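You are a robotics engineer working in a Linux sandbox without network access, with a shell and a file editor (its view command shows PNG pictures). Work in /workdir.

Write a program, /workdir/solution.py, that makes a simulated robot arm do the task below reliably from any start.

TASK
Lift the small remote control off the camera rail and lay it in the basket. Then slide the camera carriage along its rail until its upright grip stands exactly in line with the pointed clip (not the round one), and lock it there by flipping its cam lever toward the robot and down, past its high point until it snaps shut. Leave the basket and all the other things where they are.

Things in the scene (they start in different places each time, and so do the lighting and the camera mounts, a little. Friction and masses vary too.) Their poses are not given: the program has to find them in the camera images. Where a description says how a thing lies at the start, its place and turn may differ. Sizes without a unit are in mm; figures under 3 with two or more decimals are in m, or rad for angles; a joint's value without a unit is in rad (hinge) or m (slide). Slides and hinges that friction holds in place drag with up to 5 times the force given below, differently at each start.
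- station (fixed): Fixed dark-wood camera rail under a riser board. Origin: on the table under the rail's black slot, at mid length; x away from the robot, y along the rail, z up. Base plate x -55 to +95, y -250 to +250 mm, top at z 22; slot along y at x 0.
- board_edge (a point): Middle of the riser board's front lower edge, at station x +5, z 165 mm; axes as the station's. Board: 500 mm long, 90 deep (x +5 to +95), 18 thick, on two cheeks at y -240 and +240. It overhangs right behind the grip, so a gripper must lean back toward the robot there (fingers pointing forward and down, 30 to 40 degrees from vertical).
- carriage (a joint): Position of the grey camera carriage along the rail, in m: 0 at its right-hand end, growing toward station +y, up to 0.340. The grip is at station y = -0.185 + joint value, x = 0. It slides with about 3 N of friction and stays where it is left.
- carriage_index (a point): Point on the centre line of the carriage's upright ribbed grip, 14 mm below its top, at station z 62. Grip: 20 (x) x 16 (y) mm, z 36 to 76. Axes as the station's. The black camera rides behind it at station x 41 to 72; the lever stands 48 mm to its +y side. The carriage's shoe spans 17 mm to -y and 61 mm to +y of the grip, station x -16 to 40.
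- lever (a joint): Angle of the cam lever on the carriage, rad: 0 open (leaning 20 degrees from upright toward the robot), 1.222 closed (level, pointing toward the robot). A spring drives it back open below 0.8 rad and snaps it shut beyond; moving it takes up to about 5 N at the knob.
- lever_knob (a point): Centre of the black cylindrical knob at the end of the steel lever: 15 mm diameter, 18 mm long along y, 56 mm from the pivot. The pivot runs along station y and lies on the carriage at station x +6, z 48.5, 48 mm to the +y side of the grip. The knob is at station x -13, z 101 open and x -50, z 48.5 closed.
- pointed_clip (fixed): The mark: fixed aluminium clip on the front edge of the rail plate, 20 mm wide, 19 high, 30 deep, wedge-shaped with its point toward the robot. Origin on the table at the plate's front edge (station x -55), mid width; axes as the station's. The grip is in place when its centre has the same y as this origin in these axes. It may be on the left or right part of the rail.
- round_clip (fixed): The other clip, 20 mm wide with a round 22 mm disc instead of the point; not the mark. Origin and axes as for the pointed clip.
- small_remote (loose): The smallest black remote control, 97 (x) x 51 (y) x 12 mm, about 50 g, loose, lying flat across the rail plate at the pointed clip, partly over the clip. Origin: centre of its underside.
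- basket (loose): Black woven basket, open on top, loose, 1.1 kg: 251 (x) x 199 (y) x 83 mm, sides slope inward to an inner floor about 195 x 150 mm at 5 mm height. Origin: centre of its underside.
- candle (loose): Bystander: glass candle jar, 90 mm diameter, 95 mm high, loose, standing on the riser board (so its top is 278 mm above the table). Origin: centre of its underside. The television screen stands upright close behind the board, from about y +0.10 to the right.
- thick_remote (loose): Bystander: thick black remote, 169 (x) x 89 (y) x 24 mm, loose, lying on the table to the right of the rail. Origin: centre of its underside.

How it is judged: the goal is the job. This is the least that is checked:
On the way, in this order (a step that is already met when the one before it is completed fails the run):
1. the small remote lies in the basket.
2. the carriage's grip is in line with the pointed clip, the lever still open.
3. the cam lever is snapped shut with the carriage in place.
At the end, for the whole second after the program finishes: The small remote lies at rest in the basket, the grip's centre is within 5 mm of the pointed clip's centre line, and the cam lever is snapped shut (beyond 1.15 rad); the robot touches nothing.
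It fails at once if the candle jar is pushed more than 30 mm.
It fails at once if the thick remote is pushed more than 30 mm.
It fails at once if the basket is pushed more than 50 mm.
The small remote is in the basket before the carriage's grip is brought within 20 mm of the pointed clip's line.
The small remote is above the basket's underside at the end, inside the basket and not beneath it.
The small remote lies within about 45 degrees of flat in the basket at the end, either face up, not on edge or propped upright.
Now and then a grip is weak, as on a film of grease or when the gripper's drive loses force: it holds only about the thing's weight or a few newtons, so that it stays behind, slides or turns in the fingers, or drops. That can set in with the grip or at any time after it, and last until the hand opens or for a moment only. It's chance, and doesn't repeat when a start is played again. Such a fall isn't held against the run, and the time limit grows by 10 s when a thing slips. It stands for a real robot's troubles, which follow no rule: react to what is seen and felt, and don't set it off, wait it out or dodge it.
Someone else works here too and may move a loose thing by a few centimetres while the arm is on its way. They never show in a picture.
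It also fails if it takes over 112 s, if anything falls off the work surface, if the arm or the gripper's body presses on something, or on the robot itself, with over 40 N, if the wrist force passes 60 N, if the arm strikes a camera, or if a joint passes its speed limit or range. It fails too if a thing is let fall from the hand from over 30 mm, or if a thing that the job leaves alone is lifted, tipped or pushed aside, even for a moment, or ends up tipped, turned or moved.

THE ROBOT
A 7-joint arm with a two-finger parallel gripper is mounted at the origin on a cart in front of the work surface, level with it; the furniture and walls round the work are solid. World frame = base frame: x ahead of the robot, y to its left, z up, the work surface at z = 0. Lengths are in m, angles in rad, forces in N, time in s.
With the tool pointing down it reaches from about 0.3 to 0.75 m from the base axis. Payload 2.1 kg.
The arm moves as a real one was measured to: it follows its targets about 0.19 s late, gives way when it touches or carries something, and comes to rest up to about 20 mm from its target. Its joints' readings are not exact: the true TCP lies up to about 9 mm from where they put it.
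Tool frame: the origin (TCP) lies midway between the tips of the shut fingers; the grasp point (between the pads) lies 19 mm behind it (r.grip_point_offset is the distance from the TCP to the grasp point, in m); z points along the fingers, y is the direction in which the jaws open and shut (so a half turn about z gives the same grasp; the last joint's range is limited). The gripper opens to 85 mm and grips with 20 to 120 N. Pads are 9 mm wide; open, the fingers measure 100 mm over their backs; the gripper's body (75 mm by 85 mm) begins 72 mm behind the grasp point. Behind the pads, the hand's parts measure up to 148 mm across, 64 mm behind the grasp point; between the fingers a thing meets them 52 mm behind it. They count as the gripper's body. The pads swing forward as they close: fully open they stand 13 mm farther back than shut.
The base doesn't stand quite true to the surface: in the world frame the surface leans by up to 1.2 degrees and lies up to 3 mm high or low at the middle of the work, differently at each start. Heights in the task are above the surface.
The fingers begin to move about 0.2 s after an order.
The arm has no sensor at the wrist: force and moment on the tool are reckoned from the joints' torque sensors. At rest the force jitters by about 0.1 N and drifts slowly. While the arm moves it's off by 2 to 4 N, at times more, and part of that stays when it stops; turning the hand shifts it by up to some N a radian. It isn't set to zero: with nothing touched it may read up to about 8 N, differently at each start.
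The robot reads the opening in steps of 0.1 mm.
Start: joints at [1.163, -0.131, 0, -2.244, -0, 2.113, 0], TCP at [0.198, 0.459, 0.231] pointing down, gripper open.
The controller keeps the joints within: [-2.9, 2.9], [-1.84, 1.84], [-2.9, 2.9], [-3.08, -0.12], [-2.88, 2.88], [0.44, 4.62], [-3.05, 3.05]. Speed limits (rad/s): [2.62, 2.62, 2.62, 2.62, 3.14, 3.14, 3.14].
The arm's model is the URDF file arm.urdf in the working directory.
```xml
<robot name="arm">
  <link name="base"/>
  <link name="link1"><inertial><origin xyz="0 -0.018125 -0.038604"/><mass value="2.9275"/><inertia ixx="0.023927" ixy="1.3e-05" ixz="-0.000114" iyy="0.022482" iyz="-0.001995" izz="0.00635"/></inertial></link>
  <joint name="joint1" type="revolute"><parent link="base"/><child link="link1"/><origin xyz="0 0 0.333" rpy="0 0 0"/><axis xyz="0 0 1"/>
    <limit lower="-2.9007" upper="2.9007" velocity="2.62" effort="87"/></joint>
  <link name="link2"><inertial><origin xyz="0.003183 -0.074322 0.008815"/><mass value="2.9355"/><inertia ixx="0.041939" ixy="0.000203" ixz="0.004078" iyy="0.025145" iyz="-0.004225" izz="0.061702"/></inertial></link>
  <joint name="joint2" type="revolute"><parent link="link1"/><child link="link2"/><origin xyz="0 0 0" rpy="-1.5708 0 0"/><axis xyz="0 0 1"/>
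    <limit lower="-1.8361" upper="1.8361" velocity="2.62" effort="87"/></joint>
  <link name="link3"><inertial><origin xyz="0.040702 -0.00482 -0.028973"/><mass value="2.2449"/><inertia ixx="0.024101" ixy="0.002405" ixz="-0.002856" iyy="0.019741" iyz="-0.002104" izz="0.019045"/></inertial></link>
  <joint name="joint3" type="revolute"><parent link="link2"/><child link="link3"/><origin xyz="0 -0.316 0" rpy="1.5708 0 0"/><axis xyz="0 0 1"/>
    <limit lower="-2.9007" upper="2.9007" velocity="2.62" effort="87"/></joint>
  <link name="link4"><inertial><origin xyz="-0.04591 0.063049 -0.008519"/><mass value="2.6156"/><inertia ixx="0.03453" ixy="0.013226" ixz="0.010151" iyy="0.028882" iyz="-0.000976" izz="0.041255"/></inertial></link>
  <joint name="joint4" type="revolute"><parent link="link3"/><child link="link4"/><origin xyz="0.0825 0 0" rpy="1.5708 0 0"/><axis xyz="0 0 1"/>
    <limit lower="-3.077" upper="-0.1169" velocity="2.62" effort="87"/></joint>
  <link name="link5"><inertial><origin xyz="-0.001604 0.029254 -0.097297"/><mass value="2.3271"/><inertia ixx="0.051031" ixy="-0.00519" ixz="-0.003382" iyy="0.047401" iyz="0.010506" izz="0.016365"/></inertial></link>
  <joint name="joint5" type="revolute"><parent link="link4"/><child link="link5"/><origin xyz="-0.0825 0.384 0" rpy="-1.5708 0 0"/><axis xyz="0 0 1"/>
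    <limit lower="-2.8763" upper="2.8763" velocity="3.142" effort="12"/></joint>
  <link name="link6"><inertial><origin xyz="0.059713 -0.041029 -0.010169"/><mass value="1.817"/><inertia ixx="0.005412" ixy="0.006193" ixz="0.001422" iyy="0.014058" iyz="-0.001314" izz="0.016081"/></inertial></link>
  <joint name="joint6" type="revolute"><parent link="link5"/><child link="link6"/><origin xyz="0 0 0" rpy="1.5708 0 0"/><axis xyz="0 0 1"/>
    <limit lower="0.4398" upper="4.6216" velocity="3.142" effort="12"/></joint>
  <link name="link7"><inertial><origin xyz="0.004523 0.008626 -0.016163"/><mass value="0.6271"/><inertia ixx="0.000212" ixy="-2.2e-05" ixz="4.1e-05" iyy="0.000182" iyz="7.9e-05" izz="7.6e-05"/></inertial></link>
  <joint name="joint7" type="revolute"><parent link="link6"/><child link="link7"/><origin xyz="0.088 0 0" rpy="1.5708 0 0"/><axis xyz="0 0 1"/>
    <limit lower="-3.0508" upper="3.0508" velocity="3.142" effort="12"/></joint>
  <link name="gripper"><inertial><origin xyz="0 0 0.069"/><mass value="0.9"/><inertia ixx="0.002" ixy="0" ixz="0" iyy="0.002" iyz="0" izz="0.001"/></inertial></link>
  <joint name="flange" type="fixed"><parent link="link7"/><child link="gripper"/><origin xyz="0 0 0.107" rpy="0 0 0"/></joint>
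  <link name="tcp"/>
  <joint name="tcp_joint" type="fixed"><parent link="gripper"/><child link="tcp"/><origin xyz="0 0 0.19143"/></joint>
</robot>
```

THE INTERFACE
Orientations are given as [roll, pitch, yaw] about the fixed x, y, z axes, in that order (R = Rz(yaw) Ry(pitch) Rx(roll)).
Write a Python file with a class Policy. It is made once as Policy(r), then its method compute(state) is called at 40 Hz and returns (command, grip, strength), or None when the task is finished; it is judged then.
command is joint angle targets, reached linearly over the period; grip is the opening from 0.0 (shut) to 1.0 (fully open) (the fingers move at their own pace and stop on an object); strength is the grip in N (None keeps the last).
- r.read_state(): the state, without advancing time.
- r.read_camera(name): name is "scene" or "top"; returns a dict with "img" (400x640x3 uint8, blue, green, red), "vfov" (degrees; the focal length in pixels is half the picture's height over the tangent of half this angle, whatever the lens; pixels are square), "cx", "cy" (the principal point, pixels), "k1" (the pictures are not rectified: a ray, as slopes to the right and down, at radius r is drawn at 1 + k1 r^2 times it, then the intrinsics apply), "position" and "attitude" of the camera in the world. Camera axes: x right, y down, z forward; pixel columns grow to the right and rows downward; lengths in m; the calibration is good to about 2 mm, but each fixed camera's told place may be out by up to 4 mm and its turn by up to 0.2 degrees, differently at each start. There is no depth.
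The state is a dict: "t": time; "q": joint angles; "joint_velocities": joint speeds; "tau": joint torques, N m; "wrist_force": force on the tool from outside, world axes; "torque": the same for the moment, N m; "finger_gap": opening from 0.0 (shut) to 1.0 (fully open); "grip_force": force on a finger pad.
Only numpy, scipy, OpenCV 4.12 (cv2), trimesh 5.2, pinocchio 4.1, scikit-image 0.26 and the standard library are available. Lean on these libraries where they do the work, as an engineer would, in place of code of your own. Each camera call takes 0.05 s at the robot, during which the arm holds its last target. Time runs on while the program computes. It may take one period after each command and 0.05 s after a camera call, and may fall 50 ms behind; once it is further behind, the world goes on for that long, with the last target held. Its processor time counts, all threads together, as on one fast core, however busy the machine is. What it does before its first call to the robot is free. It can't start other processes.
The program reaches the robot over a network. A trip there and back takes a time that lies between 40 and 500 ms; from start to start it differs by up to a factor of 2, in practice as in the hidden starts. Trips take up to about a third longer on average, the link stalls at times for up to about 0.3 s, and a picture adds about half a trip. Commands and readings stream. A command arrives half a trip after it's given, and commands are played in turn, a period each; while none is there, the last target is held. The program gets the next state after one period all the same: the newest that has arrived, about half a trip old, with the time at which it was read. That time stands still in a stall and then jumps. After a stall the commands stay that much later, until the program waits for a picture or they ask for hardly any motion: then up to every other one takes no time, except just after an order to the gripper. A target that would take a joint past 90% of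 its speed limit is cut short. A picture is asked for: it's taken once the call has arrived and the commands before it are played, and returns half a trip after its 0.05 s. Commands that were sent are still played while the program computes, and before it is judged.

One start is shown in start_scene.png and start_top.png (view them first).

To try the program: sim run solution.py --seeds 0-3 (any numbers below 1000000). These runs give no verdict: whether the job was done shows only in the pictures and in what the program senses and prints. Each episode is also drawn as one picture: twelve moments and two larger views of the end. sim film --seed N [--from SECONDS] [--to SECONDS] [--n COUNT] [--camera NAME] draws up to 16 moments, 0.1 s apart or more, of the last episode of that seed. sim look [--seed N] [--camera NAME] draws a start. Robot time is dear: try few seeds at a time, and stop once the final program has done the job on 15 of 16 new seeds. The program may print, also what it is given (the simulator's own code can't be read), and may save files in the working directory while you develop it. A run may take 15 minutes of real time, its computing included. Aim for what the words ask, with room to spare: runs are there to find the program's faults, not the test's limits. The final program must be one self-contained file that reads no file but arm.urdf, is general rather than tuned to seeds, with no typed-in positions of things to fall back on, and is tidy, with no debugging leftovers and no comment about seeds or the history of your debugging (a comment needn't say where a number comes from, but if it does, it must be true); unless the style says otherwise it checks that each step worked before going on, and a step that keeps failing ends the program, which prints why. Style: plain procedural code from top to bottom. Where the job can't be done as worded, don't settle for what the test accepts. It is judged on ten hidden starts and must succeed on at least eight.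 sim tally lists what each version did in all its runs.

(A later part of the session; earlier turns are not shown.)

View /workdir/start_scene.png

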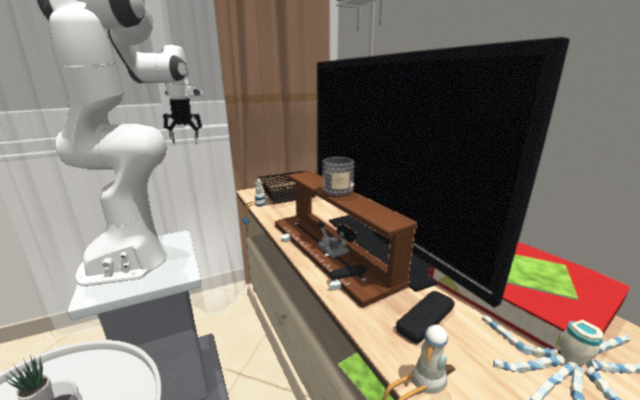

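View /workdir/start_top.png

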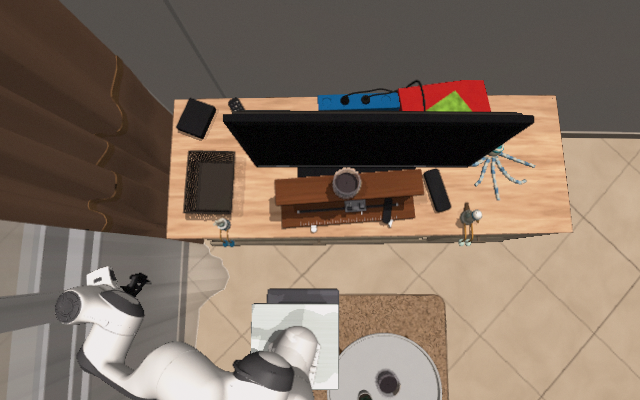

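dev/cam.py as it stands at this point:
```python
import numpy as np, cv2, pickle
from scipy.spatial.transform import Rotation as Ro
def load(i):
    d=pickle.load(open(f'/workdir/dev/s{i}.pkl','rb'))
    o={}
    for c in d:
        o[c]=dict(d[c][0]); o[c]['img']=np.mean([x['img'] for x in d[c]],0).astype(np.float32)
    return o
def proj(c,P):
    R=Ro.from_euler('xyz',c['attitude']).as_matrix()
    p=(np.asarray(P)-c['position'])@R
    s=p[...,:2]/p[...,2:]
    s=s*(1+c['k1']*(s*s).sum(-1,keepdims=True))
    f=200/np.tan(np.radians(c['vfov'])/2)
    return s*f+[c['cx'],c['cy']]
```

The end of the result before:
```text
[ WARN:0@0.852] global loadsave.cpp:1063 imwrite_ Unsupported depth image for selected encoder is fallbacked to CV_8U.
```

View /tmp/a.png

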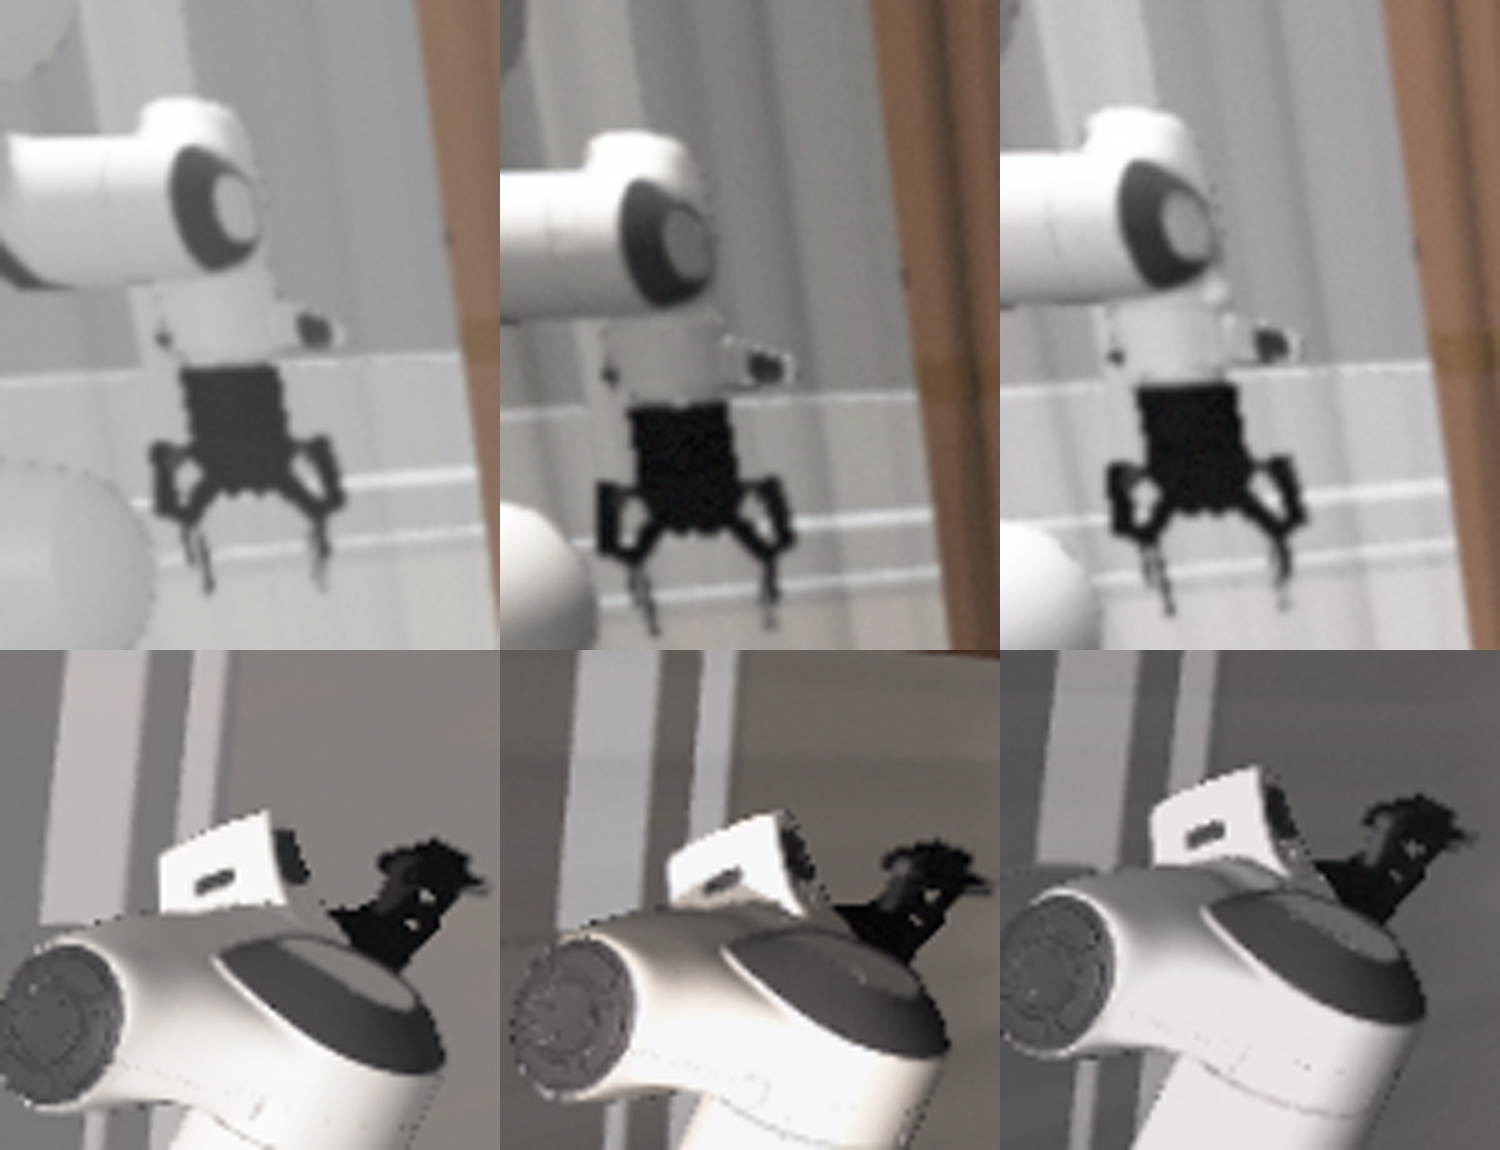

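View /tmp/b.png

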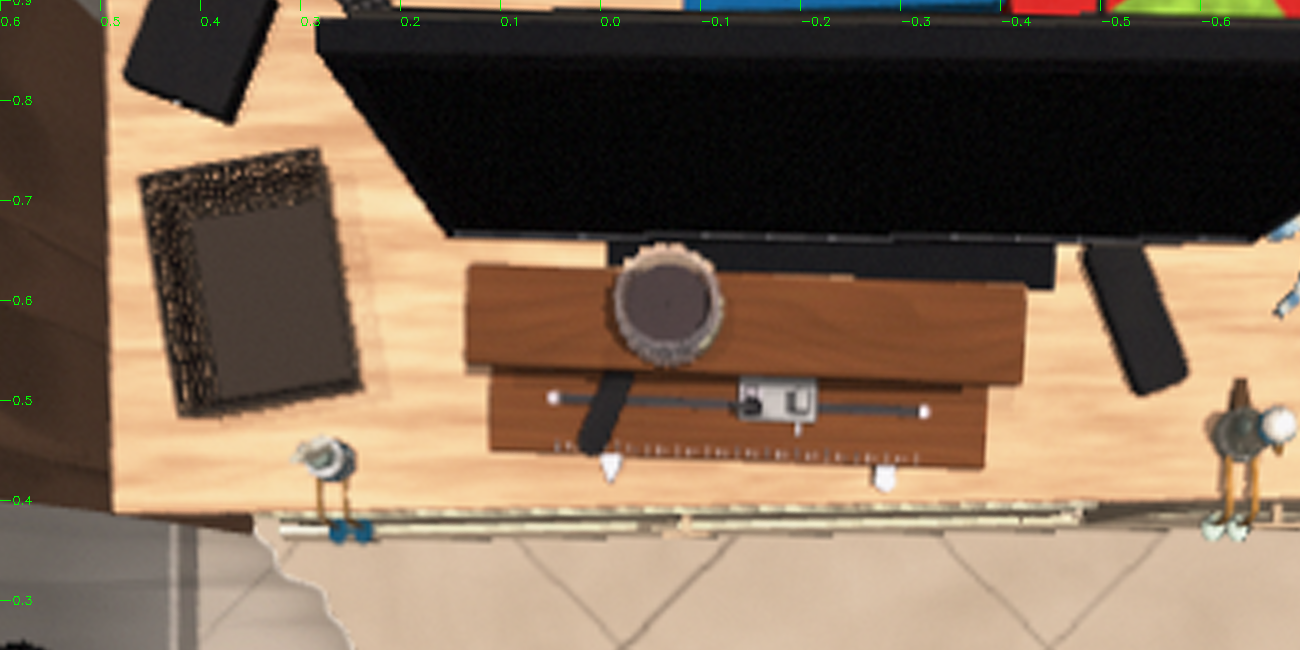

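```bash
cd /workdir/dev; cat > vis.py <<'E'
import numpy as np, cv2
from scipy.spatial.transform import Rotation
from scipy.optimize import least_squares
from scipy import ndimage

MM = 1e-3
PLATE_TOP = 22 * MM
BOARD_TOP = 183 * MM

def pose(position, rpy):
    T = np.eye(4)
    T[:3, :3] = Rotation.from_euler("xyz", rpy).as_matrix()
    T[:3, 3] = position
    return T

def apply(T, points):
    return np.asarray(points, float) @ T[:3, :3].T + T[:3, 3]

def make_camera(shot):
    return dict(pose=pose(shot["position"], shot["attitude"]), k1=shot["k1"],
                focal=shot["img"].shape[0] / 2 / np.tan(np.radians(shot["vfov"]) / 2),
                centre=np.array([shot["cx"], shot["cy"]]))

def project(camera, points):
    p = (points - camera["pose"][:3, 3]) @ camera["pose"][:3, :3]
    slope = p[..., :2] / p[..., 2:]
    slope = slope * (1 + camera["k1"] * (slope ** 2).sum(-1, keepdims=True))
    return slope * camera["focal"] + camera["centre"]

def sample(image, pixels):
    pixels = pixels.astype(np.float32)
    return cv2.remap(image, pixels[..., 0], pixels[..., 1], cv2.INTER_LINEAR, borderMode=cv2.BORDER_REPLICATE)

def plan_view(image, camera, frame, xs, ys, z):
    x, y = np.meshgrid(xs, ys, indexing="ij")
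    return sample(image, project(camera, apply(frame, np.stack([x, y, np.full_like(x, z)], -1))))

def redness(image, ratio):
    return image[..., 2] - ratio * image[..., 1]

def rough_station(image, camera):
    xs, ys = np.arange(0.3, 0.8, 0.003), np.arange(-0.6, 0.45, 0.003)
    view = cv2.blur(plan_view(image, camera, np.eye(4), xs, ys, BOARD_TOP), (3, 3))
    ratios = view[..., 2] / (view[..., 1] + 1)
    table_ratio = np.median(ratios[view[..., 2] > np.percentile(view[..., 2], 75)])
    wood = ((ratios > 1.2 * table_ratio) & (view[..., 2] > 45)).astype(np.uint8)
    wood = cv2.morphologyEx(wood, cv2.MORPH_OPEN, np.ones((3, 3)))
    wood = cv2.morphologyEx(wood, cv2.MORPH_CLOSE, np.ones((1, 41)))
    best=None
    for outline in cv2.findContours(wood, cv2.RETR_EXTERNAL, cv2.CHAIN_APPROX_NONE)[0]:
        points = np.c_[xs[outline[:, 0, 1]], ys[outline[:, 0, 0]]].astype(np.float32)
        centre, size, angle = cv2.minAreaRect(points)
        if abs(max(size) - 0.5) < 0.04 and 0.1 < min(size) < 0.22:
            yaw = np.radians((angle + 45) % 90 - 45)
            back = min(size) / 2 - 95 * MM
            return np.array([centre[0] + back * np.cos(yaw), centre[1] + back * np.sin(yaw), 0, 0, 0, yaw]), table_ratio
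    return None

# start, end, outward direction (mm)
OUTLINE = {
    "top": [((-55, -240, 6), (-55, 240, 6), (-1, 0, 0)),
            ((95, -240, 183), (95, 240, 183), (1, 0, 0)),
            ((15, 250, 183), (85, 250, 183), (0, 1, 0)),
            ((15, -250, 183), (85, -250, 183), (0, -1, 0)),
            ((-48, 250, 22), (10, 250, 22), (0, 1, 0)),
            ((-48, -250, 22), (10, -250, 22), (0, -1, 0))],
    "scene": [((-55, -240, 0), (-55, 240, 0), (-1, 0, -1)),
              ((-48, -250, 0), (88, -250, 0), (0, -1, -1)),
              ((95, -240, 183), (95, 150, 183), (1, 0, 1)),
              ((95, -250, 30), (95, -250, 170), (1, 0, 0)),
              ((-50, 250, 22), (10, 250, 22), (0, 1, 1))],
}

def find_edges(red, camera, station, lines, reach):
    points, normals, found = [], [], []
    steps = np.arange(-reach, reach + 0.01, 0.25)
    for start, end, outward in lines:
        start, end = np.array(start) * MM, np.array(end) * MM
        count = max(4, int(np.linalg.norm(end - start) / 0.02))
        local = np.linspace(start, end, count)
        pixels = project(camera, apply(station, local))
        along = np.gradient(pixels, axis=0)
        along /= np.linalg.norm(along, axis=1, keepdims=True)
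        normal = along[:, ::-1] * [1, -1]
        out = project(camera, apply(station, local + np.array(outward) * MM)) - pixels
        normal *= np.sign((normal * out).sum(1, keepdims=True))
        profile = np.mean([sample(red, (pixels + k * along)[:, None] + steps[:, None] * normal[:, None]) for k in (-2, -1, 0, 1, 2)], 0)
        fall = -ndimage.gaussian_filter1d(profile, 3, axis=1, order=1, mode="nearest")
        peak = fall.argmax(1)
        weight = np.clip(fall - 0.5 * fall.max(1, keepdims=True), 0, None)
        offset = (weight * steps).sum(1) / (weight.sum(1) + 1e-9)
        good = (fall.max(1) > 0.7) & (peak > 2) & (peak < len(steps) - 3)
        points.append(local[good]); normals.append(normal[good]); found.append((pixels + offset[:, None] * normal)[good])
    return np.vstack(points), np.vstack(normals), np.vstack(found)

def fit_station(images, cameras):
    guess, ratio = rough_station(images["top"], cameras["top"])
    names = list(OUTLINE)
    red = {n: redness(images[n], ratio) for n in names}
    start = np.r_[guess, np.zeros(12)]
    spread = np.r_[1, 1, 0.003, 0.012, 0.012, 1, np.tile([0.002] * 3 + [0.002] * 3, 2)]
    def unpack(v):
        return pose(v[:3], v[3:6]), {n: dict(cameras[n], pose=cameras[n]["pose"] @ pose(d[:3], d[3:])) for n, d in zip(names, v[6:].reshape(2, 6))}
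    def misfit(v):
        station, fitted = unpack(v)
        gaps = [((project(fitted[n], apply(station, p)) - seen) * normal).sum(1) / 0.4 for n, (p, normal, seen) in edges.items()]
        gaps = np.concatenate(gaps)
        return np.r_[gaps / (1 + gaps ** 2) ** 0.25, (v - start) / spread]
    v = start
    for reach in (7, 4, 3):
        station, fitted = unpack(v)
        edges = {n: find_edges(red[n], fitted[n], station, OUTLINE[n], reach) for n in names}
        res = least_squares(misfit, v, x_scale=0.01, max_nfev=8)
        v = res.x
    return *unpack(v), v, res.fun[:-18], edges
E
cat > t1.py <<'E'
from vis import *; from cam import load; import time
np.set_printoptions(precision=1,suppress=True,linewidth=200)
A=[];B=[]
for i in range(14):
    o=load(i); im={n:o[n]['img'] for n in o}; cams={n:make_camera(o[n]) for n in o}
    t=time.process_time(); S,C,v,f,e=fit_station(im,cams)
    print(i,v[:3]*1000,np.degrees(v[3:6]),v[6:]*1000,len(f),'%.2f %.2f'%(f.std(),time.process_time()-t))
    a=plan_view(im['top'],C['top'],S,np.arange(.05,-.1,-.0005),np.arange(.26,-.26,-.0005),.022); A.append(a)
    if i in(0,1,3,11):
      for n,(x0,y0) in (('top',(240,140)),('scene',(250,160))):
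        b=cv2.resize(im[n][y0:y0+160,x0:x0+200],None,fx=5,fy=5,interpolation=cv2.INTER_CUBIC)
        for p in e[n][2]: cv2.circle(b,tuple(((p-[x0,y0]+.5)*5).astype(int)),2,(0,255,0),-1)
        for p in project(C[n],apply(S,e[n][0])): cv2.circle(b,tuple(((p-[x0,y0]+.5)*5).astype(int)),1,(255,0,0),-1)
        B.append(b)
cv2.imwrite('/tmp/a.png',np.vstack([np.hstack(A[i:i+2]) for i in range(0,14,2)]).clip(0,255).astype('u1'))
cv2.imwrite('/tmp/b.png',np.vstack([np.hstack(B[i:i+2]) for i in (0,6)]).clip(0,255).astype('u1'))
E
OMP_NUM_THREADS=1 python3 t1.py
```

View /tmp/a.png

View /tmp/b.png

```text
0 [ 499.3 -119.4    0.2] [ 0.5 -0.7 -4.7] [-0.7  1.  -2.3 -1.6 -0.6  2.   1.6  2.   0.7 -2.2 -0.4 -0.7] 106 0.92 0.31
1 [487.8 -84.1  -2.9] [-0.   0.2  4.2] [ 1.  -0.  -3.2 -0.2  1.5  0.5 -0.1  1.4  1.6 -0.9 -0.4 -0.4] 112 0.80 0.23
2 [ 489.  -146.3   -5.7] [ 0.1 -1.4  0.9] [-1.6 -0.1 -1.8 -0.4 -1.9  0.5  0.9 -0.2 -1.5  0.   0.3  0. ] 116 0.87 0.23
3 [ 489.7 -149.3   -2.5] [ 0.6 -0.6 -4.1] [-0.6  1.7 -1.6 -2.6 -1.   1.7  2.   0.1  0.3 -0.8  0.5 -0.9] 112 0.91 0.21
4 [ 496.9 -139.3   -2.5] [ 0.8 -0.3 -2.1] [ 0.1 -0.1 -1.8  0.2  0.5 -0.7  0.1  0.5  0.4 -0.6  0.7  0.5] 113 0.82 0.19
5 [ 503.4 -137.8    1.6] [-0.6  0.9 -4.1] [-0.2  0.2 -1.5  0.3  0.1 -1.1  0.5  2.   0.9 -1.2  1.2  0.8] 109 0.85 0.19
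6 [ 490.7 -124.    -2.3] [ 0.9 -1.2 -2.4] [ 0.1  1.4 -2.5 -2.3  0.6  1.1  1.5  0.9  1.2 -0.9  0.3 -0.4] 114 0.82 0.20
7 [ 477.2 -184.7    2.5] [-0.1  0.  -1.3] [ 0.1  1.7 -3.  -2.7  0.7  1.1  1.9  3.1  2.4 -2.1  0.7 -0.7] 116 0.63 0.29
8 [ 482.3 -148.8    2.6] [-0.4  0.   2.3] [ 1.6  3.9 -2.9 -5.6  2.4  0.4  3.1  1.9  4.4 -1.1  2.6 -0.4] 108 0.76 0.28
9 [ 483.5 -106.8    0.6] [-0.4  0.5  2.6] [-1.1 -0.1  0.1  0.8 -0.8 -0.5  0.4  0.5 -0.9  0.2  0.4  0.9] 114 0.76 0.25
10 [ 512.3 -171.1   -1.4] [ 0.4  0.2 -3.5] [-1.1 -0.4 -2.5  0.7 -1.   0.2  0.4  2.2 -0.3 -1.8  0.1 -0. ] 111 0.80 0.23
11 [ 483.3 -136.3   -6.5] [-0.6 -0.8 -4.5] [-1.8 -1.3 -1.9  1.5 -2.1  1.   0.1  0.  -2.2  0.  -1.   0.1] 115 0.80 0.22
12 [486.6 -88.4  -1.7] [-0.7 -1.2 -3.2] [ 1.   0.7 -1.7 -1.4  1.1 -0.1  0.4  0.3  1.5 -0.1  0.4  0.2] 109 0.92 0.24
13 [ 485.1 -146.2   -1.5] [ 0.1 -0.  -2.5] [-1.   1.  -2.1 -1.3 -0.8  2.2  1.6  1.4  0.2 -1.1 -0.6 -0.7] 118 0.82 0.21
```

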